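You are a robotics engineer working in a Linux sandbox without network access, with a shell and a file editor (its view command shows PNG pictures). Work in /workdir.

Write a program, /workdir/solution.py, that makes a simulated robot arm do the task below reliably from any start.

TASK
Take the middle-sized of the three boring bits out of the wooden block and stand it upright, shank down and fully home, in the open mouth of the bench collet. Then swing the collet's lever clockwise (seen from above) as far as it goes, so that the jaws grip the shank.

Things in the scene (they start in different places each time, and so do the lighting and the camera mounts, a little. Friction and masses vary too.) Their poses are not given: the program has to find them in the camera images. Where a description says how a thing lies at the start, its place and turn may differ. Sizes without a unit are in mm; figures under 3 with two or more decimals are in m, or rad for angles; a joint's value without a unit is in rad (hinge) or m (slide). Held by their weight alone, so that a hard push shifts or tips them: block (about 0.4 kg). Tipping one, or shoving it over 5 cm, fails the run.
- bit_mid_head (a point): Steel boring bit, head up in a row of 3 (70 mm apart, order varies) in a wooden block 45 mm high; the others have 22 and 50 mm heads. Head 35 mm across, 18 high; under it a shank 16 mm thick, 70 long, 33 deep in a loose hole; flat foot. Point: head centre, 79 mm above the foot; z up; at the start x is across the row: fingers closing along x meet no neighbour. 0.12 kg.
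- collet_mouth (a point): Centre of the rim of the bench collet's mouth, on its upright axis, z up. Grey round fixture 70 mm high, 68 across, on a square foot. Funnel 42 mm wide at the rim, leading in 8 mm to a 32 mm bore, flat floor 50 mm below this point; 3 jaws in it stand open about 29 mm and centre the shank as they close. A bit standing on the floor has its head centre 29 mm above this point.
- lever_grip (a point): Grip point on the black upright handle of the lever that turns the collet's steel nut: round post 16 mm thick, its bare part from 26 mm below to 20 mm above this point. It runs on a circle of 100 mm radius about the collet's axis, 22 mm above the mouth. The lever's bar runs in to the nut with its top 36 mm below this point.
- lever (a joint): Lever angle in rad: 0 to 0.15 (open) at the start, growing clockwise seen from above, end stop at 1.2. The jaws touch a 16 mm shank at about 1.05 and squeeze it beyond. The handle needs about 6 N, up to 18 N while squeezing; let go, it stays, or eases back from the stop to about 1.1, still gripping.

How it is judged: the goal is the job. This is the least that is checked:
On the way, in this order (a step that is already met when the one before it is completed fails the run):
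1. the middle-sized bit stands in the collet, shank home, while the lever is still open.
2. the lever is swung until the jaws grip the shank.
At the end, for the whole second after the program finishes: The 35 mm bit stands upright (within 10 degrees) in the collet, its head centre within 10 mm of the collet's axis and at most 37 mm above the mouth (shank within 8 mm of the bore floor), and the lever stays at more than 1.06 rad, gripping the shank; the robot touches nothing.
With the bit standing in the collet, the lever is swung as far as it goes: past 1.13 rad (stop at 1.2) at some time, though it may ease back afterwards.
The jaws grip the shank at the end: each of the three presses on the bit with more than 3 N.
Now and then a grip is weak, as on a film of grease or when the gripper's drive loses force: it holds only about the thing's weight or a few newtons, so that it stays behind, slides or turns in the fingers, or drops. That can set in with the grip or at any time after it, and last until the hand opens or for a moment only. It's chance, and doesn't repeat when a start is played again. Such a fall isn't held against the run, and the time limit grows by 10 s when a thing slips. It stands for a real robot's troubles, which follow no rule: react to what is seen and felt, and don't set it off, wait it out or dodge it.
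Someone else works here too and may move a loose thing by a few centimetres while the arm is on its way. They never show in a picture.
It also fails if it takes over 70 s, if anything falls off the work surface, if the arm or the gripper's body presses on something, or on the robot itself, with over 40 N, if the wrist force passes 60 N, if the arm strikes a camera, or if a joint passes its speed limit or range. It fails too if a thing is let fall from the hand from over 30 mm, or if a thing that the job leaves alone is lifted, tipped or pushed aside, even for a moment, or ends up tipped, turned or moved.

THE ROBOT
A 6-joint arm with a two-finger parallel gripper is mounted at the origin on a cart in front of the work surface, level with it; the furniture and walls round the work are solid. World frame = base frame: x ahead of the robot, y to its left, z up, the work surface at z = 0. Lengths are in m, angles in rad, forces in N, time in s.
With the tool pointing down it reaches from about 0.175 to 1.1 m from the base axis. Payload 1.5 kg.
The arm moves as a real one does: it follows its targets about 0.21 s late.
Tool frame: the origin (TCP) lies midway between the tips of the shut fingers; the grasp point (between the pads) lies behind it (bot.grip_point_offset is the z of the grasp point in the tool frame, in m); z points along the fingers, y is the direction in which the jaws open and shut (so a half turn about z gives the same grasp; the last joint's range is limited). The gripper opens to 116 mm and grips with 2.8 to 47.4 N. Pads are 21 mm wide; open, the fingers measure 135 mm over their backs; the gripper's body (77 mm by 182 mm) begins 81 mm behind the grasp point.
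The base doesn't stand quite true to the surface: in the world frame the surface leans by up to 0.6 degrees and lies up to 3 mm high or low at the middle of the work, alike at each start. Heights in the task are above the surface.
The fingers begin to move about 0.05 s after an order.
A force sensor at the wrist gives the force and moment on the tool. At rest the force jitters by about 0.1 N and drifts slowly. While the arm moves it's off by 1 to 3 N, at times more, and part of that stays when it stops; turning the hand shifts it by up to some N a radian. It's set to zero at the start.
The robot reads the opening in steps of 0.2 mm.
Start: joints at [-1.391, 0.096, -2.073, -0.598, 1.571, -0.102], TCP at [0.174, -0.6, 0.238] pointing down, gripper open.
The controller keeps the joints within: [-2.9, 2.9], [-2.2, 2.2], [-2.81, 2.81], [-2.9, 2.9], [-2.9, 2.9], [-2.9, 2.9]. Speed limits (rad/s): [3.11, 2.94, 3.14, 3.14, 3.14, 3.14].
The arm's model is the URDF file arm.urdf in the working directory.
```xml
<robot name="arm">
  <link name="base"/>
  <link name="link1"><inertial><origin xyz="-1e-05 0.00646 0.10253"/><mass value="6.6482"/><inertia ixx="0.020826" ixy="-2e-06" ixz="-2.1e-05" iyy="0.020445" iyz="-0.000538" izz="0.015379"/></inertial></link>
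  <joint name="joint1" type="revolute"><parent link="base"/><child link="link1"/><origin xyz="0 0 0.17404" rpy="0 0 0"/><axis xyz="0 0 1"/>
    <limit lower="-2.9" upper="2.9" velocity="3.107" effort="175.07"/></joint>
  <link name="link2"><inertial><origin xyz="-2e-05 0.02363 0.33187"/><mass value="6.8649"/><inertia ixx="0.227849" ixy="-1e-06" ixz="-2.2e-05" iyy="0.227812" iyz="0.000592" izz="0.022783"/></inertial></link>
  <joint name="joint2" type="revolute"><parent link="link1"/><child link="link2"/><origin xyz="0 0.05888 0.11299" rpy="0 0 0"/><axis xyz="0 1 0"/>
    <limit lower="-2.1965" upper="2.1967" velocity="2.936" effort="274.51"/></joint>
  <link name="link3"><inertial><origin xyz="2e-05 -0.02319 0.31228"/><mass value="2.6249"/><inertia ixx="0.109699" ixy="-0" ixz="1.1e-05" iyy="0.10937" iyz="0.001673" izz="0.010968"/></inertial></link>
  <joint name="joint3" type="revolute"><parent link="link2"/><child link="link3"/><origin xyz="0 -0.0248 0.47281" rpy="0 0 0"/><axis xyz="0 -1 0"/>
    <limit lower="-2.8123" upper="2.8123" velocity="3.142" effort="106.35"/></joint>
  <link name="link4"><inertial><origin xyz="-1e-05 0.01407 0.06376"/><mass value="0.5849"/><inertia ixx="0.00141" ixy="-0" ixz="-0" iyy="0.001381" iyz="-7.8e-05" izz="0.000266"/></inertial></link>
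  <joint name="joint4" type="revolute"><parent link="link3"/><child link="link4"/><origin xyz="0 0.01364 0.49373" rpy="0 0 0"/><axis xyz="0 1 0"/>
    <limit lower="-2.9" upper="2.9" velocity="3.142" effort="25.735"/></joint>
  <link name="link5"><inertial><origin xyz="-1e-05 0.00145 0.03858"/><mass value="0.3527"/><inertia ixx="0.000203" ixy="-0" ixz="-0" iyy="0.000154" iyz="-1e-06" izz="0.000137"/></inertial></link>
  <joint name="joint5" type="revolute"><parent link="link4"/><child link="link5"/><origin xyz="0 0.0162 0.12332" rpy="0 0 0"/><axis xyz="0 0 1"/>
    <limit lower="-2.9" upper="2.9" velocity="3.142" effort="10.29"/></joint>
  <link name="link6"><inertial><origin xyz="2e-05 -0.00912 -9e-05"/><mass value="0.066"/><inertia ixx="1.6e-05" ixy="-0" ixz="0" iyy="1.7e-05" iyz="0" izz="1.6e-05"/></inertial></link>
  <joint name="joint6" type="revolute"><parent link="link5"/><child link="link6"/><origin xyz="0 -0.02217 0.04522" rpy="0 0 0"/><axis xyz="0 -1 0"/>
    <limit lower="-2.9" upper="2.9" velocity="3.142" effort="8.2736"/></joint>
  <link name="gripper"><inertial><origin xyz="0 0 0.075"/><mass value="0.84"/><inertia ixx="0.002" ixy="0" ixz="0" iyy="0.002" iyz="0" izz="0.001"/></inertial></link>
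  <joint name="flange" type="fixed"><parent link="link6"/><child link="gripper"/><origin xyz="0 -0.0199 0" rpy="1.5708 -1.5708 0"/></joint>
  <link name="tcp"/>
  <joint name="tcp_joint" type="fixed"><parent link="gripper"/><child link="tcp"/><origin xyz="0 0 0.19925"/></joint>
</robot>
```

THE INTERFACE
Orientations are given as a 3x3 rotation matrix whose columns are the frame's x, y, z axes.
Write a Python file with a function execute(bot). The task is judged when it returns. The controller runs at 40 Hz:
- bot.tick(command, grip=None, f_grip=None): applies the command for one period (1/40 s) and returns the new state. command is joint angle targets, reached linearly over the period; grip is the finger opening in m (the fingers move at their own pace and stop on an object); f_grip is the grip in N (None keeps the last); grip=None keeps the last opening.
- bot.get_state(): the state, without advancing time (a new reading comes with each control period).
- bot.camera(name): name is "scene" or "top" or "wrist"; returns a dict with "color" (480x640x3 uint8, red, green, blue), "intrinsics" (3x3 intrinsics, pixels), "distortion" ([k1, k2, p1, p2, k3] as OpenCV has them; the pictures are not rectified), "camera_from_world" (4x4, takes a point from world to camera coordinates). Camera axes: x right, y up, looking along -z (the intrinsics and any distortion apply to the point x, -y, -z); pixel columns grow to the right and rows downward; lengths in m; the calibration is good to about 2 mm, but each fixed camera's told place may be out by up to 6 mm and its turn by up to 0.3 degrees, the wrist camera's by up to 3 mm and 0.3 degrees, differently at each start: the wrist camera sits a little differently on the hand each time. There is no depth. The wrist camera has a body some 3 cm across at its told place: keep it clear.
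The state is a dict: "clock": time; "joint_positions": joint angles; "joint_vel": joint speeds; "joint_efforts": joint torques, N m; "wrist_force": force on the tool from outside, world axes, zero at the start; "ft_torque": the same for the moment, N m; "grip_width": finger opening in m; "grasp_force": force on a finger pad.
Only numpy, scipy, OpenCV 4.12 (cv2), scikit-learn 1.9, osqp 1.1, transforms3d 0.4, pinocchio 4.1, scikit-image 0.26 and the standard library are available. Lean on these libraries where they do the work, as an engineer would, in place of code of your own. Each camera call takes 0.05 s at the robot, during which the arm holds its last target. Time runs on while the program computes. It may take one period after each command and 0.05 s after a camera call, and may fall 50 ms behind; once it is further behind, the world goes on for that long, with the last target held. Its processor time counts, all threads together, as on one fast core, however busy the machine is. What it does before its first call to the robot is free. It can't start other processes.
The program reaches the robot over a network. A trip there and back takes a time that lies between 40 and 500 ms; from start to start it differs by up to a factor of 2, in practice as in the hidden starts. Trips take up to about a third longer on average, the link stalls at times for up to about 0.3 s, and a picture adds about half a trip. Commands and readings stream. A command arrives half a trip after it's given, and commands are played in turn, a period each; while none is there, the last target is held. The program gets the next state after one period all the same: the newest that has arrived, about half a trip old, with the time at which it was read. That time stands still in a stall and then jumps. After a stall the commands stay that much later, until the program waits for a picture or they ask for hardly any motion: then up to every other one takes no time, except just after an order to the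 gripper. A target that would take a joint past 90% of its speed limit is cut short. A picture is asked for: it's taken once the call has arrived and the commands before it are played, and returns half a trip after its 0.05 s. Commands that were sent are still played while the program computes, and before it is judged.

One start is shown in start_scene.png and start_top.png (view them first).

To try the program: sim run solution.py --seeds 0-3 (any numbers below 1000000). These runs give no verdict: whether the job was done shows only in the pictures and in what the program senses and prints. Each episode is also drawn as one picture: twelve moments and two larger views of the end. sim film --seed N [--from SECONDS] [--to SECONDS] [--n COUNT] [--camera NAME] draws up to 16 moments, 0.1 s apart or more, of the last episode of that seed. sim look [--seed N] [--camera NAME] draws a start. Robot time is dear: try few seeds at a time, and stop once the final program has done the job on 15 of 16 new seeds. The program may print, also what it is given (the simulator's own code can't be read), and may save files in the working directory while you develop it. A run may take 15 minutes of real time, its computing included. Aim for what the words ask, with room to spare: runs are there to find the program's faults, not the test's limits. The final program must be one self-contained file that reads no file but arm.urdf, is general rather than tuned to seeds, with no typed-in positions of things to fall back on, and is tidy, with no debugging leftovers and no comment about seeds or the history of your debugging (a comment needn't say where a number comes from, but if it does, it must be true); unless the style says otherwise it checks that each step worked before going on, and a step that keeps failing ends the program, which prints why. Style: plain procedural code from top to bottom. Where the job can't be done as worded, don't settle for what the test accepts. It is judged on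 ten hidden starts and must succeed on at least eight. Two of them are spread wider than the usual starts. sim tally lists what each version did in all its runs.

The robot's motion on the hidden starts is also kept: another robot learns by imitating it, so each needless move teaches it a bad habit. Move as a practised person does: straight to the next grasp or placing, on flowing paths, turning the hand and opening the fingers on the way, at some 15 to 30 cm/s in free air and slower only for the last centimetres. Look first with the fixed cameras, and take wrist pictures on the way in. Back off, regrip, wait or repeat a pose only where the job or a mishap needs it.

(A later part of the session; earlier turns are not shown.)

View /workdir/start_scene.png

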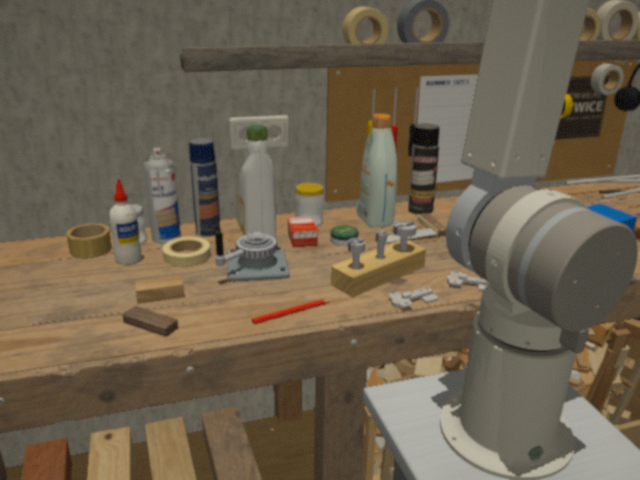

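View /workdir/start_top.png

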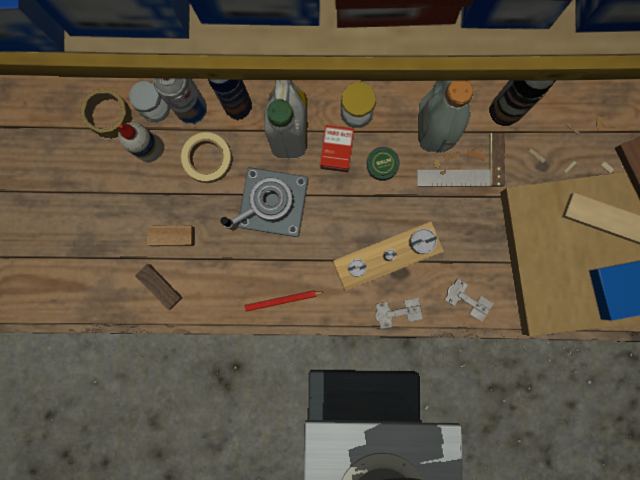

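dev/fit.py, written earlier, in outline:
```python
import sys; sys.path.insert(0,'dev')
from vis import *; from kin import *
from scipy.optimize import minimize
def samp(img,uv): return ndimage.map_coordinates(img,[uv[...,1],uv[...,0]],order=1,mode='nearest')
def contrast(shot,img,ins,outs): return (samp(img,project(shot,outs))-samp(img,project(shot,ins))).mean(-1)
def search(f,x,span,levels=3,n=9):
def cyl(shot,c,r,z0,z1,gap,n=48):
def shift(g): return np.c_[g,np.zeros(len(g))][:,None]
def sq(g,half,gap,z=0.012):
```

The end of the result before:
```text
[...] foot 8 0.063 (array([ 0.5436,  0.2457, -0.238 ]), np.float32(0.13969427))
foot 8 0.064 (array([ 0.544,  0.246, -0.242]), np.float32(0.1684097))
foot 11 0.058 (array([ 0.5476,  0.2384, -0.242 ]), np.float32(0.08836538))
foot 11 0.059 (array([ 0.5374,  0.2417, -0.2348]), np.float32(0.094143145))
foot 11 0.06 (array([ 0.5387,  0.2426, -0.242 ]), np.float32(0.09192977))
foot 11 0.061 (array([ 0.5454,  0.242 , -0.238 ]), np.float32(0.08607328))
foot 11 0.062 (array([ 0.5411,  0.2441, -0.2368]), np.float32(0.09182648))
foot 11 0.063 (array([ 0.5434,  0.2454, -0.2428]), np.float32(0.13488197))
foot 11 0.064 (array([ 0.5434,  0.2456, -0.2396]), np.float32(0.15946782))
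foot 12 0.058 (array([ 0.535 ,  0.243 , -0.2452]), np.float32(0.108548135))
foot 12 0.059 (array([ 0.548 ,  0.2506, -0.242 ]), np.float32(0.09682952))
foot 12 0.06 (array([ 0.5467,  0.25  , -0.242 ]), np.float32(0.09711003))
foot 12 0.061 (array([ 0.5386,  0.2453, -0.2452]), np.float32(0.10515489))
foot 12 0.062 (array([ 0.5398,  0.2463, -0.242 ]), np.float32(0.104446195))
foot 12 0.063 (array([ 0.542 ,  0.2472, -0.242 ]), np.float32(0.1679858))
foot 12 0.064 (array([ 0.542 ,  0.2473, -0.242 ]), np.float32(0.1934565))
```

```bash
cd /workdir; cat > dev/t.py <<'E'
import sys; sys.path.insert(0,'dev')
from fit import *
X=np.linalg.inv(fk(S[2]['state']['joint_positions']))@np.linalg.inv(S[2]['camera_from_world'])
o=[]
for i in [5,7,12]:
    sh=dict(S[i]); sh['camera_from_world']=np.linalg.inv(X); w=sh['state']['grip_width']
    row=[]
    for s in (-1,1):
        c=project(sh,np.array([0,s*(w/2+.005),-.02])).astype(int); x0,y0=c[0]-50,265
        im=cv2.resize((255*(sh['color'][y0:y0+125,x0:x0+100,::-1]/255.)**.6).astype(np.uint8),None,fx=6,fy=6,interpolation=cv2.INTER_CUBIC)
        P=np.array([[.0105,s*(w/2+.0095),0],[.0105,s*w/2,0],[-.0105,s*w/2,0],[-.0105,s*w/2,-.04],[.0105,s*w/2,-.04],[.0105,s*w/2,0]])+[-.002,.0007,0]
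        uv=(project(sh,P)-[x0,y0]+.5)*6
        cv2.polylines(im,[uv.astype(np.int32)],False,(0,255,0),1); row.append(im)
    o.append(np.vstack(row))
cv2.imwrite('dev/m.png',np.hstack(o))
for i in [0,8,11,12]:
    sh=S[i]; c=cv2.GaussianBlur(chroma(sh['color']),(0,0),1)
    for h in (.064,.0645,.065,.0655,.066):
        print('foot',i,h,search(lambda g:contrast(sh,c,*sq(g,h,.001)),[.544,.246,-.24],[.004,.004,.05],4,7))
E
python3 dev/t.py
```

View /workdir/dev/m.png

```text
foot 0 0.064 (array([ 0.5462,  0.2446, -0.2599]), np.float32(0.07073198))
foot 0 0.0645 (array([ 0.5462,  0.2447, -0.2416]), np.float32(0.07532884))
foot 0 0.065 (array([ 0.5463,  0.245 , -0.2427]), np.float32(0.07767431))
foot 0 0.0655 (array([ 0.5463,  0.2449, -0.2456]), np.float32(0.07618606))
foot 0 0.066 (array([ 0.5463,  0.2448, -0.2527]), np.float32(0.072239414))
foot 8 0.064 (array([ 0.5439,  0.2458, -0.2416]), np.float32(0.12377046))
foot 8 0.0645 (array([ 0.544 ,  0.2461, -0.2427]), np.float32(0.11881521))
foot 8 0.065 (array([ 0.5442,  0.246 , -0.2413]), np.float32(0.10163119))
foot 8 0.0655 (array([ 0.5452,  0.2464, -0.2384]), np.float32(0.08222824))
foot 8 0.066 (array([ 0.5461,  0.2471, -0.2363]), np.float32(0.071963474))
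foot 11 0.064 (array([ 0.5433,  0.2456, -0.2384]), np.float32(0.12124714))
foot 11 0.0645 (array([ 0.5433,  0.2458, -0.2373]), np.float32(0.11065094))
foot 11 0.065 (array([ 0.5436,  0.246 , -0.2384]), np.float32(0.08759342))
foot 11 0.0655 (array([ 0.5452,  0.2464, -0.2416]), np.float32(0.072785616))
foot 11 0.066 (array([ 0.5459,  0.2471, -0.2371]), np.float32(0.0686325))
foot 12 0.064 (array([ 0.5421,  0.2473, -0.2429]), np.float32(0.150306))
foot 12 0.0645 (array([ 0.5421,  0.2475, -0.2429]), np.float32(0.13069692))
foot 12 0.065 (array([ 0.5419,  0.2483, -0.244 ]), np.float32(0.09997709))
foot 12 0.0655 (array([ 0.5439,  0.2486, -0.2373]), np.float32(0.080405466))
foot 12 0.066 (array([ 0.5437,  0.2446, -0.24  ]), np.float32(0.07710323))
```

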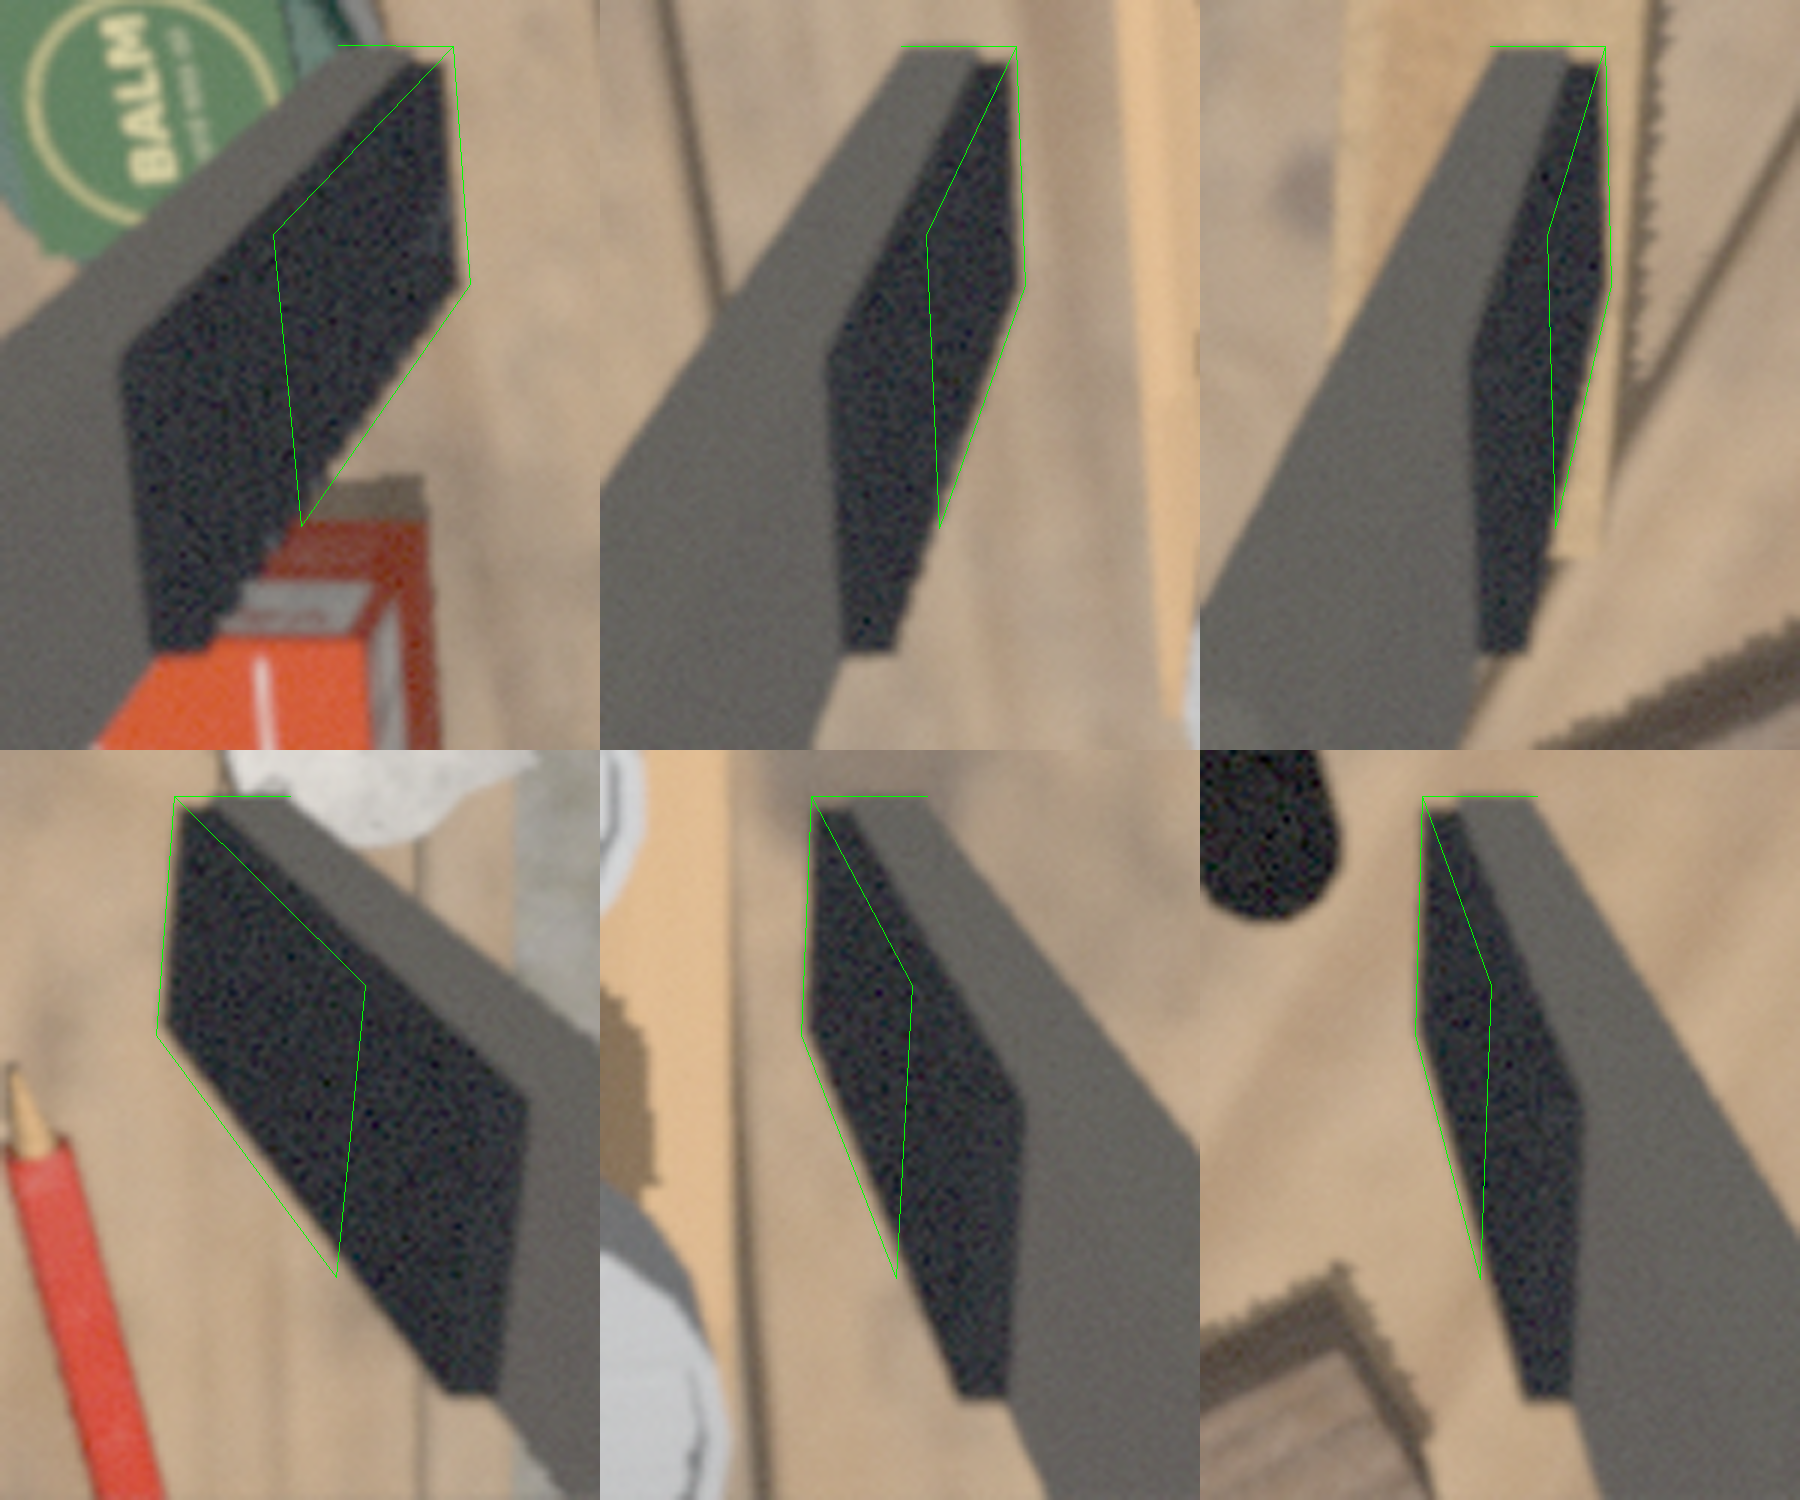

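```bash
cd /workdir; cat > dev/t.py <<'E'
import sys; sys.path.insert(0,'dev')
from fit import *
ref=S[0]; g0=cv2.cvtColor(ref['color'],cv2.COLOR_RGB2GRAY); sift=cv2.SIFT_create(contrastThreshold=.01)
mask=np.zeros((480,640),np.uint8); mask[70:335]=255
k0,d0=sift.detectAndCompute(g0,mask); out=[]; acc=[]
for s in range(80):
    im=cv2.imread(f'data/looktop_{s}.png')[...,::-1].copy()
    k,d=sift.detectAndCompute(cv2.cvtColor(im,cv2.COLOR_RGB2GRAY),mask)
    ms=[a for a,b in cv2.BFMatcher().knnMatch(d,d0,k=2) if a.distance<.8*b.distance]
    H,inl=cv2.findHomography(np.float32([k[m.queryIdx].pt for m in ms]),np.float32([k0[m.trainIdx].pt for m in ms]),cv2.RANSAC,1.5)
    im=cv2.warpPerspective(im,H,(640,480),flags=cv2.INTER_CUBIC,borderMode=cv2.BORDER_REPLICATE); cv2.imwrite(f'data/reg_{s}.png',im[...,::-1])
    sh=dict(ref,color=im); c=cv2.GaussianBlur(chroma(im),(0,0),1)
    best=[]
    for sc,p in find_collet(sh,(.28,-.4),(.8,.6))[:4]:
        best.append(search(lambda g:contrast(sh,c,*sq(g,.065,.004)),[*p,0],[.012,.012,.785],4,9))
    best.sort(key=lambda t:-t[1]); x=best[0][0]
    lum=cv2.GaussianBlur(im.astype(np.float32).mean(2),(0,0),1.5)
    a=np.radians(np.arange(0,360,.25)); P=np.stack([x[0]+.1*np.cos(a),x[1]+.1*np.sin(a),0*a+.095],1)
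    az=a[np.argmin(samp(lum,project(sh,P)))]
    r=find_row(sh,(.28,-.4),(.8,.6))[0]
    out.append([*x,az,(x[2]+np.pi/4-az+np.pi/4)%(np.pi/2)-np.pi/4,*r[1],best[0][1],best[1][1],inl.sum()]); print(s,np.array(out[-1]))
o=np.array(out); print(o.min(0),o.max(0)); print(np.sort(o[:,4])); np.save('data/stats.npy',o)
E
python3 dev/t.py
```

```text
0 [   0.5463    0.2448   -0.2551    2.1642   -0.0631    0.518    -0.064
    0.2121    0.0809 1995.    ]
1 [  0.5195   0.2541   0.2192   2.6311  -0.0557   0.462   -0.082    0.2394
   0.0834 625.    ]
2 [  0.4958   0.1922  -0.2086   2.1817  -0.0341   0.564   -0.098    0.234
   0.0792 791.    ]
3 [  0.5386   0.1958   0.0306   2.3998  -0.013    0.516   -0.05     0.1994
   0.0797 891.    ]
4 [  0.4876   0.2527  -0.2192   2.2122  -0.0752   0.538   -0.206    0.2513
   0.0954 603.    ]
5 [  0.4755   0.1487  -0.1085   2.2209   0.0267   0.51    -0.2      0.24
   0.1028 643.    ]
6 [  0.494    0.2332  -0.0695   2.2558   0.0309   0.542   -0.138    0.2229
   0.081  670.    ]
7 [  0.5978   0.2508  -0.1427   2.2995  -0.086    0.492   -0.082    0.2184
   0.0957 639.    ]
8 [  0.4907   0.2811   0.1321   2.4958  -0.0076   0.572   -0.136    0.2314
   0.0894 665.    ]
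9 [  0.5286   0.175    0.1321   2.5307  -0.0425   0.564   -0.06     0.2306
   0.082  651.    ]
10 [  0.6041   0.2401  -0.1144   2.3387  -0.097    0.522    0.056    0.2039
   0.0826 759.    ]
11 [  0.458    0.2634  -0.2428   2.0551   0.0583   0.504   -0.012    0.2557
   0.1029 717.    ]
12 [  0.4607   0.3157  -0.1427   2.1773   0.0362   0.448    0.054    0.2344
   0.1039 723.    ]
13 [  0.5856   0.271   -0.125    2.2209   0.0103   0.52    -0.046    0.2028
   0.0676 746.    ]
14 [  0.5149   0.2084   0.1786   2.4696   0.0651   0.516   -0.196    0.2159
   0.0948 791.    ]
15 [  0.4565   0.1385   0.023    2.3606   0.0186   0.556   -0.182    0.2329
   0.0523 610.    ]
16 [  0.4546   0.1161  -0.2551   2.042    0.059    0.614    0.058    0.232
   0.0886 667.    ]
17 [  0.4707   0.217   -0.0642   2.3824  -0.0904   0.574    0.036    0.2366
   0.071  628.    ]
18 [  0.5604   0.17    -0.2139   2.1424  -0.0001   0.596   -0.174    0.2215
   0.0772 745.    ]
19 [  0.5045   0.2349  -0.221    2.0769   0.0583   0.548   -0.092    0.2055
   0.0868 723.    ]
20 [  0.4987   0.2948  -0.0177   2.3213   0.0172   0.54    -0.118    0.2283
   0.0927 437.    ]
21 [  0.4773   0.2706  -0.2086   2.0988   0.0488   0.448    0.008    0.215
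   0.0591 569.    ]
22 [  0.4687   0.2233   0.0712   2.4653  -0.0378   0.602   -0.144    0.2653
   0.1219 595.    ]
23 [  0.5334   0.2581  -0.2015   2.1511   0.0035   0.542    0.072    0.2202
   0.0941 680.    ]
24 [  0.5069   0.1992  -0.0053   2.426   -0.0751   0.554   -0.176    0.2177
   0.0946 585.    ]
25 [  0.5442   0.152   -0.0712   2.3257  -0.0407   0.512   -0.216    0.1974
   0.0724 596.    ]
26 [  0.5131   0.1614   0.1015   2.4871  -0.0294   0.486   -0.11     0.2151
   0.0721 711.    ]
27 [  0.4733   0.2184  -0.0948   2.234    0.0274   0.492   -0.156    0.2349
   0.0894 658.    ]
28 [  0.4447   0.2962  -0.2428   2.0988   0.0147   0.558   -0.036    0.2474
   0.0695 631.    ]
29 [  0.5371   0.2625   0.1073   2.5307  -0.0672   0.398   -0.176    0.2077
   0.0881 795.    ]
30 [  0.4145   0.2709   0.0412   2.33     0.0674   0.578   -0.132    0.2211
   0.0809 632.    ]
31 [  0.4904   0.1922   0.2322   2.6704  -0.082    0.534   -0.046    0.2304
   0.0823 708.    ]
32 [  0.4747   0.131   -0.0877   2.2777  -0.0092   0.564   -0.03     0.2329
   0.0726 610.    ]
33 [  0.5844   0.2523  -0.1303   2.2558  -0.03     0.548   -0.066    0.2148
   0.0876 648.    ]
34 [  0.4454   0.2506   0.0712   2.4566  -0.0291   0.612   -0.102    0.2362
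   0.059  598.    ]
35 [  0.4815   0.1892  -0.0465   2.3169  -0.0072   0.608   -0.082    0.2207
   0.0673 681.    ]
36 [  0.5212   0.1698  -0.0536   2.2777   0.025    0.518   -0.072    0.2218
   0.0743 719.    ]
37 [  0.5345   0.2535   0.0948   2.5525  -0.1016   0.508    0.008    0.2143
   0.0895 716.    ]
38 [  0.531    0.2196   0.2375   2.5656   0.028    0.616   -0.092    0.2227
   0.0737 674.    ]
39 [  0.5225   0.2874  -0.1015   2.2297   0.0251   0.46    -0.1      0.2316
   0.0916 738.    ]
40 [  0.4323   0.0987  -0.2263   2.0639   0.0661   0.552   -0.142    0.2326
   0.0824 671.    ]
41 [  0.4469   0.2719   0.155    2.4915   0.0198   0.574   -0.206    0.2461
   0.043  788.    ]
42 [  0.4775   0.2429   0.0948   2.4391   0.0119   0.526   -0.082    0.2318
   0.0658 679.    ]
43 [  0.4333   0.3337  -0.1001   2.282   -0.0259   0.53    -0.028    0.2576
   0.088  707.    ]
44 [  0.5498   0.118    0.2269   2.5613   0.0218   0.564   -0.154    0.2329
   0.0997 678.    ]
45 [  0.562    0.2498   0.1497   2.5045   0.0014   0.518    0.004    0.2152
   0.0965 739.    ]
46 [  0.5381   0.2207  -0.0765   2.3606  -0.0809   0.564    0.014    0.2285
   0.0949 634.    ]
47 [  0.501    0.2026   0.1963   2.5264   0.0261   0.606    0.012    0.2303
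   0.084  641.    ]
48 [  0.4325   0.2312   0.093    2.4304   0.0188   0.584   -0.012    0.2482
   0.0889 814.    ]
49 [  0.5442   0.1241   0.1444   2.3911   0.1095   0.532   -0.142    0.2226
   0.0652 715.    ]
50 [  0.4674   0.1986   0.2322   2.6616  -0.0733   0.558   -0.138    0.246
   0.0884 817.    ]
51 [  0.4835   0.1346   0.1662   2.5525  -0.0301   0.578   -0.19     0.2464
   0.0872 635.    ]
52 [  0.4679   0.0753  -0.2498   2.1424  -0.036    0.586   -0.01     0.2133
   0.0881 645.    ]
53 [  0.5212   0.2223   0.2086   2.522    0.0428   0.548   -0.106    0.213
   0.0802 763.    ]
54 [  0.4709   0.1546   0.0359   2.4522  -0.0601   0.514   -0.078    0.2168
   0.0653 724.    ]
55 [  0.5237   0.3289  -0.1427   2.2471  -0.0336   0.628   -0.056    0.2268
   0.0847 640.    ]
56 [  0.5027   0.2723   0.1197   2.5569  -0.081    0.526   -0.03     0.2298
   0.0887 727.    ]
57 [  0.589    0.2326  -0.0359   2.2907   0.0295   0.54    -0.014    0.2129
   0.0934 764.    ]
58 [  0.5054   0.2225  -0.1001   2.2297   0.0264   0.528    0.046    0.1964
   0.0723 496.    ]
59 [  0.4793   0.3172  -0.1786   2.1904  -0.0128   0.564    0.04     0.228
   0.0837 735.    ]
60 [  0.4947   0.2131   0.2375   2.6005  -0.0069   0.5     -0.082    0.2164
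   0.0579 634.    ]
61 [  0.5043   0.2975   0.0962   2.5569  -0.1046   0.482   -0.152    0.2249
   0.0771 769.    ]
62 [  0.4835   0.2673  -0.1073   2.2209   0.0279   0.476   -0.004    0.247
   0.0916 664.    ]
63 [  0.4266   0.2509  -0.2428   2.0639   0.0496   0.584   -0.006    0.2288
   0.0659 650.    ]
64 [  0.4746   0.2324   0.125    2.4391   0.0421   0.43     0.062    0.2479
   0.0842 644.    ]
65 [  0.4856   0.1728  -0.1374   2.1293   0.0895   0.636    0.064    0.2242
   0.0986 643.    ]
66 [  0.5853   0.2893   0.0589   2.4609  -0.0458   0.484   -0.152    0.2413
   0.1021 685.    ]
67 [  0.5517   0.2363  -0.1073   2.3169  -0.0681   0.602   -0.09     0.2181
   0.1137 577.    ]
68 [  0.4391   0.2821   0.0589   2.3475   0.0676   0.638   -0.088    0.2199
   0.0609 574.    ]
69 [  0.4999   0.1775   0.1126   2.4435   0.0254   0.546   -0.044    0.2081
   0.0957 608.    ]
70 [  0.4523   0.3169   0.2251   2.6485  -0.0672   0.578   -0.038    0.227
   0.0731 714.    ]
71 [  0.4888   0.2275   0.1892   2.5831  -0.0377   0.546   -0.18     0.2065
   0.0825 705.    ]
72 [  0.4916   0.2292  -0.2139   2.0682   0.0741   0.5      0.006    0.2042
   0.0834 650.    ]
73 [  0.4907   0.2553   0.0659   2.4522  -0.0301   0.506   -0.012    0.2363
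   0.0937 669.    ]
74 [  0.5602   0.2564   0.0765   2.4871  -0.0544   0.606   -0.066    0.225
   0.0964 657.    ]
75 [  0.4824   0.2397   0.0889   2.4871  -0.042    0.522   -0.012    0.2473
   0.0895 708.    ]
76 [  0.5073   0.2145   0.1085   2.426    0.0387   0.5     -0.068    0.2278
   0.0775 639.    ]
77 [  0.4662   0.2875  -0.0889   2.2166   0.0507   0.628    0.008    0.2376
   0.1048 692.    ]
78 [  0.4917   0.1681   0.1603   2.5438  -0.0273   0.538   -0.058    0.2333
   0.0855 703.    ]
79 [  0.4994   0.2244   0.1786   2.5002   0.0346   0.558    0.068    0.2133
   0.0508 641.    ]
[  0.4145   0.0753  -0.2551   2.042   -0.1046   0.398   -0.216    0.1964
   0.043  437.    ] [   0.6041    0.3337    0.2375    2.6704    0.1095    0.638     0.072
    0.2653    0.1219 1995.    ]
[-0.1046 -0.1016 -0.097  -0.0904 -0.086  -0.082  -0.081  -0.0809 -0.0752
 -0.0751 -0.0733 -0.0681 -0.0672 -0.0672 -0.0631 -0.0601 -0.0557 -0.0544
 -0.0458 -0.0425 -0.042  -0.0407 -0.0378 -0.0377 -0.036  -0.0341 -0.0336
 -0.0301 -0.0301 -0.03   -0.0294 -0.0291 -0.0273 -0.0259 -0.013  -0.0128
 -0.0092 -0.0076 -0.0072 -0.0069 -0.0001  0.0014  0.0035  0.0103  0.0119
  0.0147  0.0172  0.0186  0.0188  0.0198  0.0218  0.025   0.0251  0.0254
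  0.0261  0.0264  0.0267  0.0274  0.0279  0.028   0.0295  0.0309  0.0346
  0.0362  0.0387  0.0421  0.0428  0.0488  0.0496  0.0507  0.0583  0.0583
  0.059   0.0651  0.0661  0.0674  0.0676  0.0741  0.0895  0.1095]
```

```bash
cd /workdir; cat > solution.py <<'E'
"""Stand the 35 mm boring bit in the bench collet and swing the lever to its stop."""
from types import SimpleNamespace

import cv2
import numpy as np
import pinocchio as pin
from scipy import ndimage
from scipy.interpolate import BSpline
from scipy.spatial.transform import Rotation, Slerp

# The things, in m and rad; heights are above the work surface.
HEAD_RADII = (0.011, 0.0175, 0.025)
HEAD_RADIUS = HEAD_RADII[1]
HEAD_HEIGHT = 0.018
BIT_PITCH = 0.070
HEAD_ABOVE_FOOT = 0.079
HEAD_Z_IN_BLOCK = 0.091
HEAD_Z_IN_COLLET = 0.099
MOUTH_Z = 0.070
FOOT_HALF, FOOT_Z = 0.0645, 0.012
LEVER_RADIUS, POST_RADIUS = 0.100, 0.008
POST_BOTTOM, POST_GRIP_Z, POST_TOP = 0.066, 0.092, 0.112

# The robot.
PERIOD = 1 / 40
TRAVEL_SPEED, ACCELERATION, TURN_RATE = 0.28, 0.7, 1.3
WIDE_OPEN = 0.116
SEARCH_AREA = np.array([[0.25, -0.45], [0.85, 0.60]])
UP = np.array([0.0, 0.0, 1.0])

MODEL = pin.buildModelFromUrdf("arm.urdf")
DATA = MODEL.createData()
TCP = MODEL.getFrameId("tcp")


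class Failure(Exception):
    """A step that cannot be completed."""


# ---------------------------------------------------------------- geometry

def wrap(angle, period=2 * np.pi):
    return (angle + period / 2) % period - period / 2


def heading(angle):
    """Horizontal unit vector(s)."""
    return np.stack([np.cos(angle), np.sin(angle), np.zeros_like(angle)], -1)


def azimuth(vector):
    return np.arctan2(vector[1], vector[0])


def at_height(point, z):
    return np.array([point[0], point[1], z])


def hand_rotation(yaw, lean=0.0):
    """Fingers down, camera side towards `yaw`, the body leaning that way by `lean`."""
    return Rotation.from_euler("ZYX", [yaw, lean, np.pi]).as_matrix()


def tcp_pose(joints):
    pin.framesForwardKinematics(MODEL, DATA, np.asarray(joints, float))
    return DATA.oMf[TCP].homogeneous.copy()


def solve_joints(joints, position, rotation):
    joints = joints.copy()
    for _ in range(20):
        pose = tcp_pose(joints)
        error = np.r_[position - pose[:3, 3], pin.log3(rotation @ pose[:3, :3].T)]
        if np.abs(error).max() < 1e-5:
            if np.all(np.abs(joints) < MODEL.upperPositionLimit - 0.03):
                return joints
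            break
        jacobian = pin.computeFrameJacobian(MODEL, DATA, joints, TCP, pin.LOCAL_WORLD_ALIGNED)
        joints += np.linalg.solve(jacobian, error)
    raise Failure(f"the arm cannot reach {np.round(position, 3)}")


# ---------------------------------------------------------------- motion
# Positions are those of the grasp point between the pads.

def connect(bot):
    state = bot.get_state()
    joints = np.array(state["joint_positions"])
    arm = SimpleNamespace(bot=bot, state=state, joints=joints, speed=0.0, grip_order=(None, None),
                          rotation=tcp_pose(joints)[:3, :3], mount=None, mount_error=np.zeros(3))
    arm.position = measured_position(arm)
    return arm


def measured_position(arm):
    return (tcp_pose(arm.state["joint_positions"]) @ [0, 0, arm.bot.grip_point_offset, 1])[:3]


def order_grip(arm, opening, force=None):
    """The order goes out with the next command."""
    arm.grip_order = (opening, force)


def send(arm, position, rotation):
    tcp = position - arm.bot.grip_point_offset * rotation[:, 2]
    arm.joints = solve_joints(arm.joints, tcp, rotation)
    arm.position, arm.rotation = position, rotation
    arm.state = arm.bot.tick(arm.joints, *arm.grip_order)
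    arm.grip_order = (None, None)


def hold(arm, seconds, until=None):
    """Keep the target; True as soon as `until` holds."""
    arm.speed = 0.0
    for _ in range(round(seconds / PERIOD)):
        send(arm, arm.position, arm.rotation)
        if until and until():
            return True
    return False


def settle(arm, tolerance):
    return hold(arm, 1.5, lambda: np.linalg.norm(measured_position(arm) - arm.position) < tolerance)


def follow(arm, points, rotations, limits, end_speed=0.0, until=None):
    """Run along a finely sampled path within its speed limits; True if `until` cut it short."""
    steps = np.maximum(np.linalg.norm(np.diff(points, axis=0), axis=1), 1e-6)
    turns = np.maximum((rotations[1:] * rotations[:-1].inv()).magnitude(), 1e-9)
    bends = np.linalg.norm(np.diff(np.diff(points, axis=0) / steps[:, None], axis=0), axis=1)
    speeds = np.array(np.broadcast_to(limits, len(points)))
    speeds[1:] = np.minimum(speeds[1:], TURN_RATE * steps / turns)
    speeds[1:-1] = np.minimum(speeds[1:-1], np.sqrt(1.5 * ACCELERATION * steps[1:] / (bends + 1e-9)))
    speeds[0], speeds[-1] = min(arm.speed, speeds[0]), min(end_speed, speeds[-1])
    gain = 2 * ACCELERATION * np.r_[0, np.cumsum(steps)]
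    speeds = np.sqrt(np.maximum(0, np.minimum(
        np.minimum.accumulate(speeds ** 2 - gain) + gain,
        np.minimum.accumulate((speeds ** 2 + gain)[::-1])[::-1] - gain)))
    times = np.r_[0, np.cumsum(2 * steps / (speeds[1:] + speeds[:-1]))]
    ticks = np.linspace(0, times[-1], int(np.ceil(times[-1] / PERIOD)) + 1)[1:]
    positions = np.column_stack([np.interp(ticks, times, axis) for axis in points.T])
    for position, rotation, speed in zip(positions, Slerp(times, rotations)(ticks).as_matrix(),
                                         np.interp(ticks, times, speeds)):
        send(arm, position, rotation)
        arm.speed = speed
        if until and until():
            return True
    return False


def move(arm, corners, rotation=None, speed=TRAVEL_SPEED, end_speed=0.0, turn=(0.0, 1.0), until=None):
    """Flow past the corners to the last one, turning the hand over the share `turn` of the way."""
    control = np.array([arm.position, *corners])
    degree = min(2, len(control) - 1)
    knots = np.r_[[0] * degree, np.linspace(0, 1, len(control) - degree + 1), [1] * degree]
    points = BSpline(knots, control, degree)(np.linspace(0, 1, 160))
    way = np.r_[0, np.cumsum(np.linalg.norm(np.diff(points, axis=0), axis=1) + 1e-9)]
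    share = np.interp(way / way[-1], turn, [0, 1])
    ends = Rotation.from_matrix([arm.rotation, arm.rotation if rotation is None else rotation])
    rotations = Slerp([0, 1], ends)(np.clip(share ** 2 * (3 - 2 * share), 0, 1))
    return follow(arm, points, rotations, speed, end_speed, until)


def close_on(arm, force):
    """Shut the fingers and return the opening at which they come to rest."""
    order_grip(arm, 0.0, force)
    widths = [arm.state["grip_width"]]

    def at_rest():
        widths.append(arm.state["grip_width"])
        still = len(widths) > 4 and widths[-4] - widths[-1] < 0.0005
        return still and (arm.state["grasp_force"] > 0.7 * force or widths[-1] < 0.003)

    hold(arm, 1.5, at_rest)
    return widths[-1]


def open_to(arm, opening):
    """Open the fingers and wait until they have let go."""
    clear = min(arm.state["grip_width"] + 0.008, opening - 0.002)
    order_grip(arm, opening)
    if not hold(arm, 2.0, lambda: arm.state["grip_width"] > clear):
        raise Failure("the fingers do not open")


# ---------------------------------------------------------------- pictures

def take_picture(arm, name):
    shot = arm.bot.camera(name)
    colour = cv2.GaussianBlur(shot["color"].astype(np.float32), (0, 0), 0.8)
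    red, green, blue = cv2.split(colour)
    view = SimpleNamespace(
        intrinsics=np.asarray(shot["intrinsics"]), distortion=np.asarray(shot["distortion"]),
        pose=np.linalg.inv(shot["camera_from_world"]),
        warmth=(red - blue) / (red + blue + 10),  # high on wood, low on steel, in light or shadow
        light=np.sqrt((red + green + blue) / 3))
    if name == "wrist" and arm.mount is not None:
        view.pose[:3, 3] += view.pose[:3, :3] @ arm.mount[:3, :3].T @ arm.mount_error
    return view


def project(view, points):
    local = ((points - view.pose[:3, 3]) @ view.pose[:3, :3]).astype(np.float32)
    depth = np.maximum(-local[..., 2], 1e-3)
    x, y = local[..., 0] / depth, -local[..., 1] / depth
    k1, k2, p1, p2, k3 = view.distortion.tolist()
    r2 = np.minimum(x * x + y * y, 2.0)
    radial = 1 + r2 * (k1 + r2 * (k2 + r2 * k3))
    (fx, _, cx), (_, fy, cy) = view.intrinsics[:2].tolist()
    return (fx * (x * radial + 2 * p1 * x * y + p2 * (r2 + 2 * x * x)) + cx,
            fy * (y * radial + 2 * p2 * x * y + p1 * (r2 + 2 * y * y)) + cy)


def sample(view, image, points):
    """Image values at a two-dimensional array of world points."""
    return cv2.remap(image, *project(view, points), cv2.INTER_LINEAR, borderMode=cv2.BORDER_REPLICATE)


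def steel_map(view, area, z, cell):
    """Plan of the plane at height z, indexed [x, y]: 0 on wood, 1 on anything grey."""
    axes = [np.arange(low, high, cell) for low, high in area.T]
    warmth = sample(view, view.warmth, np.stack(np.meshgrid(*axes, z, indexing="ij"), -1)[:, :, 0])
    wood = np.percentile(warmth[::3, ::3], 65)
    return np.clip((wood - 0.07 - warmth) / 0.10, 0, 1).astype(np.float32)


def disc_response(steel, radius, rim, cell):
    """How well a steel disc with wood round it fits at each cell."""
    reach = int((radius + rim) / cell) + 2
    distance = np.hypot(*np.mgrid[-reach:reach + 1, -reach:reach + 1]) * cell
    disc, gap, outer = (np.clip((r - distance) / cell + 0.5, 0, 1)
                        for r in (radius, radius + rim / 4, radius + rim))
    return cv2.filter2D(steel, -1, disc / disc.sum() - (outer - gap) / (outer - gap).sum())


def peaks(response, size, least):
    cells = np.argwhere((response == cv2.dilate(response, np.ones((size, size)))) & (response > least))
    return cells[np.argsort(-response[tuple(cells.T)])]


def fit_outline(view, image, outline, guess, span, gaps, count=7):
    """Coarse-to-fine search for the parameters whose outline is darkest inside and lightest outside.

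    `outline` maps rows of parameters to points and outward normals. Returns (parameters, contrast).
    """
    best, span = np.array(guess, float), np.array(span, float)
    grid = np.stack(np.meshgrid(*[np.linspace(-1, 1, count)] * len(best)), -1).reshape(-1, len(best))
    for gap in gaps:
        trials = best + span * grid
        points, normals = outline(trials)
        contrast = (sample(view, image, points + gap * normals) -
                    sample(view, image, points - gap * normals)).mean(1)
        best, span = trials[np.argmax(contrast)], span * 2.4 / (count - 1)
    return best, contrast.max()


def shifted(points, normals):
    """Outline that only moves in x and y."""
    return lambda shifts: (points + np.pad(shifts, ((0, 0), (0, 1)))[:, None], normals)


def fit_cylinder(view, image, guess, radius, bottom, top, span):
    """Axis of an upright cylinder from its silhouette, and the contrast there."""
    normals = heading(np.linspace(0, 2 * np.pi, 40, endpoint=False))
    points = at_height(guess, top) + radius * normals
    points[normals @ (view.pose[:3, 3] - at_height(guess, top)) > radius, 2] = bottom
    shift, contrast = fit_outline(view, image, shifted(points, normals), [0, 0], [span, span],
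                                  [0.003, 0.0015, 0.0012], 9)
    return guess[:2] + shift, contrast


def foot_outline(poses):
    edge = FOOT_HALF * (1 + 1j * np.linspace(-0.9, 0.9, 10))
    sides = np.repeat(1j ** np.arange(4), len(edge)) * np.exp(1j * poses[:, 2:])
    points = poses[:, :1] + 1j * poses[:, 1:2] + sides * np.tile(edge, 4)
    return (np.stack([points.real, points.imag, np.full(points.shape, FOOT_Z)], -1),
            np.stack([sides.real, sides.imag, np.zeros(sides.shape)], -1))


def calibrate_wrist(arm, view):
    """Correct the wrist camera's told place from where the fingertips appear."""
    points, normals = [], []
    for side in (-1, 1):
        y = side * arm.state["grip_width"] / 2
        for share in np.linspace(0, 1, 8):
            points += [[0.016 * share - 0.008, y, 0],                  # tip of the pad
                       [-0.0095, y, -0.003 - 0.025 * share],           # its far edge
                       [0.0105, y + side * (0.004 + 0.004 * share), 0]]  # near edge of the finger's tip
            normals += [[0, -side, 0], [-0.7, -0.7 * side, 0], [1, 0, 0]]
    in_hand = SimpleNamespace(**{**vars(view), "pose": arm.mount})
    shift, contrast = fit_outline(in_hand, view.light, lambda s: (np.array(points) + s[:, None], np.array(normals)),
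                                  [0, 0, 0], [0.004, 0.004, 0.003], [0.0015, 0.0008, 0.0008])
    print(f"mount {np.round(shift*1000,1)} {contrast:.2f}")
    if contrast > 1.0:
        arm.mount_error = -shift
        view.pose[:3, 3] += view.pose[:3, :3] @ arm.mount[:3, :3].T @ arm.mount_error


# ---------------------------------------------------------------- finding the things

def find_row(view):
    """The middle-sized head, the direction of the row, and the steps along it to the other heads."""
    cell = 0.0025
    steel = steel_map(view, SEARCH_AREA, HEAD_Z_IN_BLOCK + 0.005, cell)
    small, middle, large = (disc_response(steel, radius, 0.008, cell) for radius in HEAD_RADII)
    small, large = (cv2.dilate(response, np.ones((3, 3))) for response in (small, large))
    angles = np.radians(np.arange(0, 360, 1.0))
    pitch = heading(angles)[:, :2].T * BIT_PITCH / cell
    rows = []
    for peak in peaks(middle, 7, 0.4):
        for steps in ((-1, 1), (1, 2), (2, 1)):
            scores = middle[tuple(peak)] + sum(
                ndimage.map_coordinates(response, peak[:, None] + step * pitch, order=1)
                for response, step in zip((small, large), steps))
            rows.append((scores.max() / 3, SEARCH_AREA[0] + peak * cell, angles[scores.argmax()], steps))
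    if not rows or max(row[0] for row in rows) < 0.7:
        raise Failure("the row of bits is not in the overhead picture")
    _, head, angle, steps = max(rows, key=lambda row: row[0])
    return SimpleNamespace(head=head, angle=angle, steps=steps)


def find_collet(view):
    """The collet's axis, the turn of its square foot and the azimuth of the lever."""
    cell = 0.005
    response = disc_response(steel_map(view, SEARCH_AREA, FOOT_Z, cell), FOOT_HALF, 0.03, cell)
    fits = [fit_outline(view, view.warmth, foot_outline, [*(SEARCH_AREA[0] + peak * cell), 0],
                        [0.012, 0.012, np.pi / 4], [0.008, 0.004, 0.003]) for peak in peaks(response, 13, 0.3)[:5]]
    if not fits or max(fit[1] for fit in fits) < 0.1:
        raise Failure("the collet is not in the overhead picture")
    pose, _ = max(fits, key=lambda fit: fit[1])
    angles = np.radians(np.arange(0, 360, 0.5))
    spokes = heading(angles)[:, None]
    post = at_height(pose, 0) + LEVER_RADIUS * spokes + np.linspace(0.08, POST_TOP, 5)[:, None] * UP
    bar = at_height(pose, 0.05) + np.linspace(0.07, 0.1, 7)[:, None] * spokes
    darkness = -sample(view, view.light, post).mean(1) - 15 * sample(view, view.warmth, bar).mean(1)
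    return SimpleNamespace(axis=pose[:2], turn=pose[2], lever=angles[np.argmax(darkness)])


def refine_head(view, guess):
    """The 35 mm head standing in the block within a few centimetres of `guess`, or None."""
    cell = 0.0015
    area = guess + np.array([[-0.09], [0.09]])
    response = disc_response(steel_map(view, area, HEAD_Z_IN_BLOCK + 0.004, cell), HEAD_RADIUS, 0.007, cell)
    for peak in peaks(response, 11, 0.6)[:2]:
        head, contrast = fit_cylinder(view, view.warmth, area[0] + peak * cell, HEAD_RADIUS,
                                      HEAD_Z_IN_BLOCK - HEAD_HEIGHT / 2, HEAD_Z_IN_BLOCK + HEAD_HEIGHT / 2, 0.004)
        print(f"head {np.round(head*1000,1)} {response[tuple(peak)]:.2f} {contrast:.2f}")
        if contrast > 0.1:
            return head
    return None


def refine_collet(view, collet):
    pose, contrast = fit_outline(view, view.warmth, foot_outline, [*collet.axis, collet.turn],
                                 [0.016, 0.016, 0.06], [0.006, 0.003, 0.0015, 0.0015])
    print(f"collet {np.round(pose*1000,1)} {contrast:.2f}")
    if contrast < 0.05:
        raise Failure("the wrist camera does not see the collet")
    collet.axis, collet.turn = pose[:2], pose[2]


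def refine_lever(view, collet):
    guess = collet.axis + LEVER_RADIUS * heading(collet.lever)[:2]
    post, contrast = fit_cylinder(view, view.light, guess, POST_RADIUS, POST_BOTTOM, POST_TOP, 0.012)
    print(f"post {np.round(post*1000,1)} {contrast:.2f} r={np.linalg.norm(post-collet.axis):.4f} az {azimuth(post-collet.axis):.3f} was {collet.lever:.3f}")
    collet.lever = azimuth(post - collet.axis)


# ---------------------------------------------------------------- the job

def execute(bot):
    arm = connect(bot)
    top = take_picture(arm, "top")
    row, collet = find_row(top), find_collet(top)
    print(row, collet)
    arm.mount = np.linalg.inv(tcp_pose(arm.state["joint_positions"])) @ take_picture(arm, "wrist").pose

    yaw = azimuth(arm.rotation[:, 0])
    yaw += wrap(row.angle - yaw, np.pi)
    rotation = hand_rotation(yaw)
    move(arm, [at_height(row.head, arm.position[2]), at_height(row.head, 0.145)], rotation, end_speed=0.08, turn=(0, 0.8))
    view = take_picture(arm, "wrist")
    calibrate_wrist(arm, view)
    head = refine_head(view, row.head)
    order_grip(arm, 0.055)
    move(arm, [at_height(head, 0.125), at_height(head, HEAD_Z_IN_BLOCK)], speed=0.12)
    settle(arm, 0.002)
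    print("width", close_on(arm, 20), arm.state["clock"])
    move(arm, [at_height(head, 0.205), at_height(head, 0.21), at_height(collet.axis, 0.21), at_height(collet.axis, 0.175)], end_speed=0.05)
    refine_collet(take_picture(arm, "wrist"), collet)
    move(arm, [at_height(collet.axis, 0.16), at_height(collet.axis, HEAD_Z_IN_COLLET + 0.006)], speed=0.12, end_speed=0.02)
    base = arm.state["wrist_force"][2]
    print("touch", move(arm, [at_height(collet.axis, HEAD_Z_IN_COLLET - 0.012)], speed=0.015, until=lambda: arm.state["wrist_force"][2] - base > 4), measured_position(arm), arm.state["clock"])
    hold(arm, 0.3)
    open_to(arm, 0.055)
    post = collet.axis + LEVER_RADIUS * heading(collet.lever)[:2]
    rotation = hand_rotation(collet.lever + np.pi)
    move(arm, [at_height(collet.axis, 0.15), at_height(post, 0.16), at_height(post, 0.135)], rotation, end_speed=0.05, turn=(0.2, 0.9))
    view = take_picture(arm, "wrist")
    refine_collet(view, collet)
    refine_lever(view, collet)
    post = collet.axis + LEVER_RADIUS * heading(collet.lever)[:2]
    order_grip(arm, 0.036)
    move(arm, [at_height(post, 0.12), at_height(post, POST_GRIP_Z)], hand_rotation(collet.lever + np.pi), speed=0.12)
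    settle(arm, 0.002)
    print("width", close_on(arm, 18), arm.state["clock"])
    diagonal = collet.lever + wrap(collet.turn + np.pi / 4 - collet.lever, np.pi / 2)
    print("diag", diagonal)
    angles = np.linspace(collet.lever, collet.lever - 1.3, 200)
    points = at_height(collet.axis, POST_GRIP_Z) + LEVER_RADIUS * heading(angles)
    rotations = Rotation.from_matrix([hand_rotation(a + np.pi) for a in angles])
    follow(arm, points, rotations, np.where(angles > diagonal - 0.95, 0.12, 0.012), until=lambda: np.linalg.norm(arm.state["wrist_force"]) > 30)
    hold(arm, 0.4)
    open_to(arm, 0.04)
    move(arm, [arm.position + 0.06 * UP])
    view = take_picture(arm, "wrist")
    refine_collet(view, collet)
    collet.lever = azimuth(arm.position[:2] - collet.axis)
    refine_lever(view, collet)
E
cat > dev/rec.py <<'E'
"""Development wrapper: runs solution.py and records everything it senses."""
import pickle, time, os, numpy as np
ns={'__name__':'solution'}; exec(compile(open('solution.py').read(),'solution.py','exec'),ns)
if os.path.exists('dev/hook.py'): exec(open('dev/hook.py').read(),ns)
class Rec:
    def __init__(s,bot): s.b=bot; s.grip_point_offset=bot.grip_point_offset; s.log=[]; s.shots=[]
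    def get_state(s): return s.b.get_state()
    def tick(s,q,grip=None,f_grip=None):
        if 'HOOK' in ns: grip,f_grip=ns['HOOK'](s,q,grip,f_grip)
        st=s.b.tick(q,grip,f_grip); s.log.append((np.array(q),st,grip)); return st
    def camera(s,n):
        sh=s.b.camera(n); s.shots.append(dict(sh,name=n,n=len(s.log),state=s.b.get_state())); return sh
def execute(bot):
    r=Rec(bot)
    try: ns['execute'](r)
    finally:
        k=len([f for f in os.listdir('data') if f.startswith('rec_')]); name=f'data/rec_{k}_{os.getpid()%1000}.pkl'
        pickle.dump((r.shots,r.log),open(name,'wb')); print('saved',name)
E
sim run dev/rec.py --seeds 0
```

```text
seed 0: ran (14.61 s, 0.05 s of it while the program computed)
  peaks (forces smoothed over 0.04 s; joint_speed as a share of its limit): {'wrist_N': 37.99, 'joint_speed': 0.36}
  printed:
    namespace(head=array([ 0.5175, -0.0625]), angle=np.float64(1.4660765716752369), steps=(-1, 1)) namespace(axis=array([0.54644, 0.245  ]), turn=np.float64(-0.26179938779914946), lever=np.float64(2.181661564992912))
    mount [-1.5  0.7 -1.8] 4.22
    head [516.5 -63.7] 0.92 0.24
    width 0.034476 4.4417
    collet [ 544.3  244.2 -243.1] 0.13
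    touch True [0.54473889 0.24442155 0.09829877] 8.2833
    collet [ 543.5  246.4 -247.1] 0.16
    post [491.2 328.9] 3.80 r=0.0977 az 2.135 was 2.182
    width 0.015691 11.175
    diag 2.1091151023931953
    collet [ 544.3  246.4 -244.2] 0.15
    post [563.5 341. ] 3.54 r=0.0965 az 1.371 was 1.348
    saved data/rec_0_336.pkl
seed 0 drawn, picture: /workdir/pics/film_3_0.png
1 run
```

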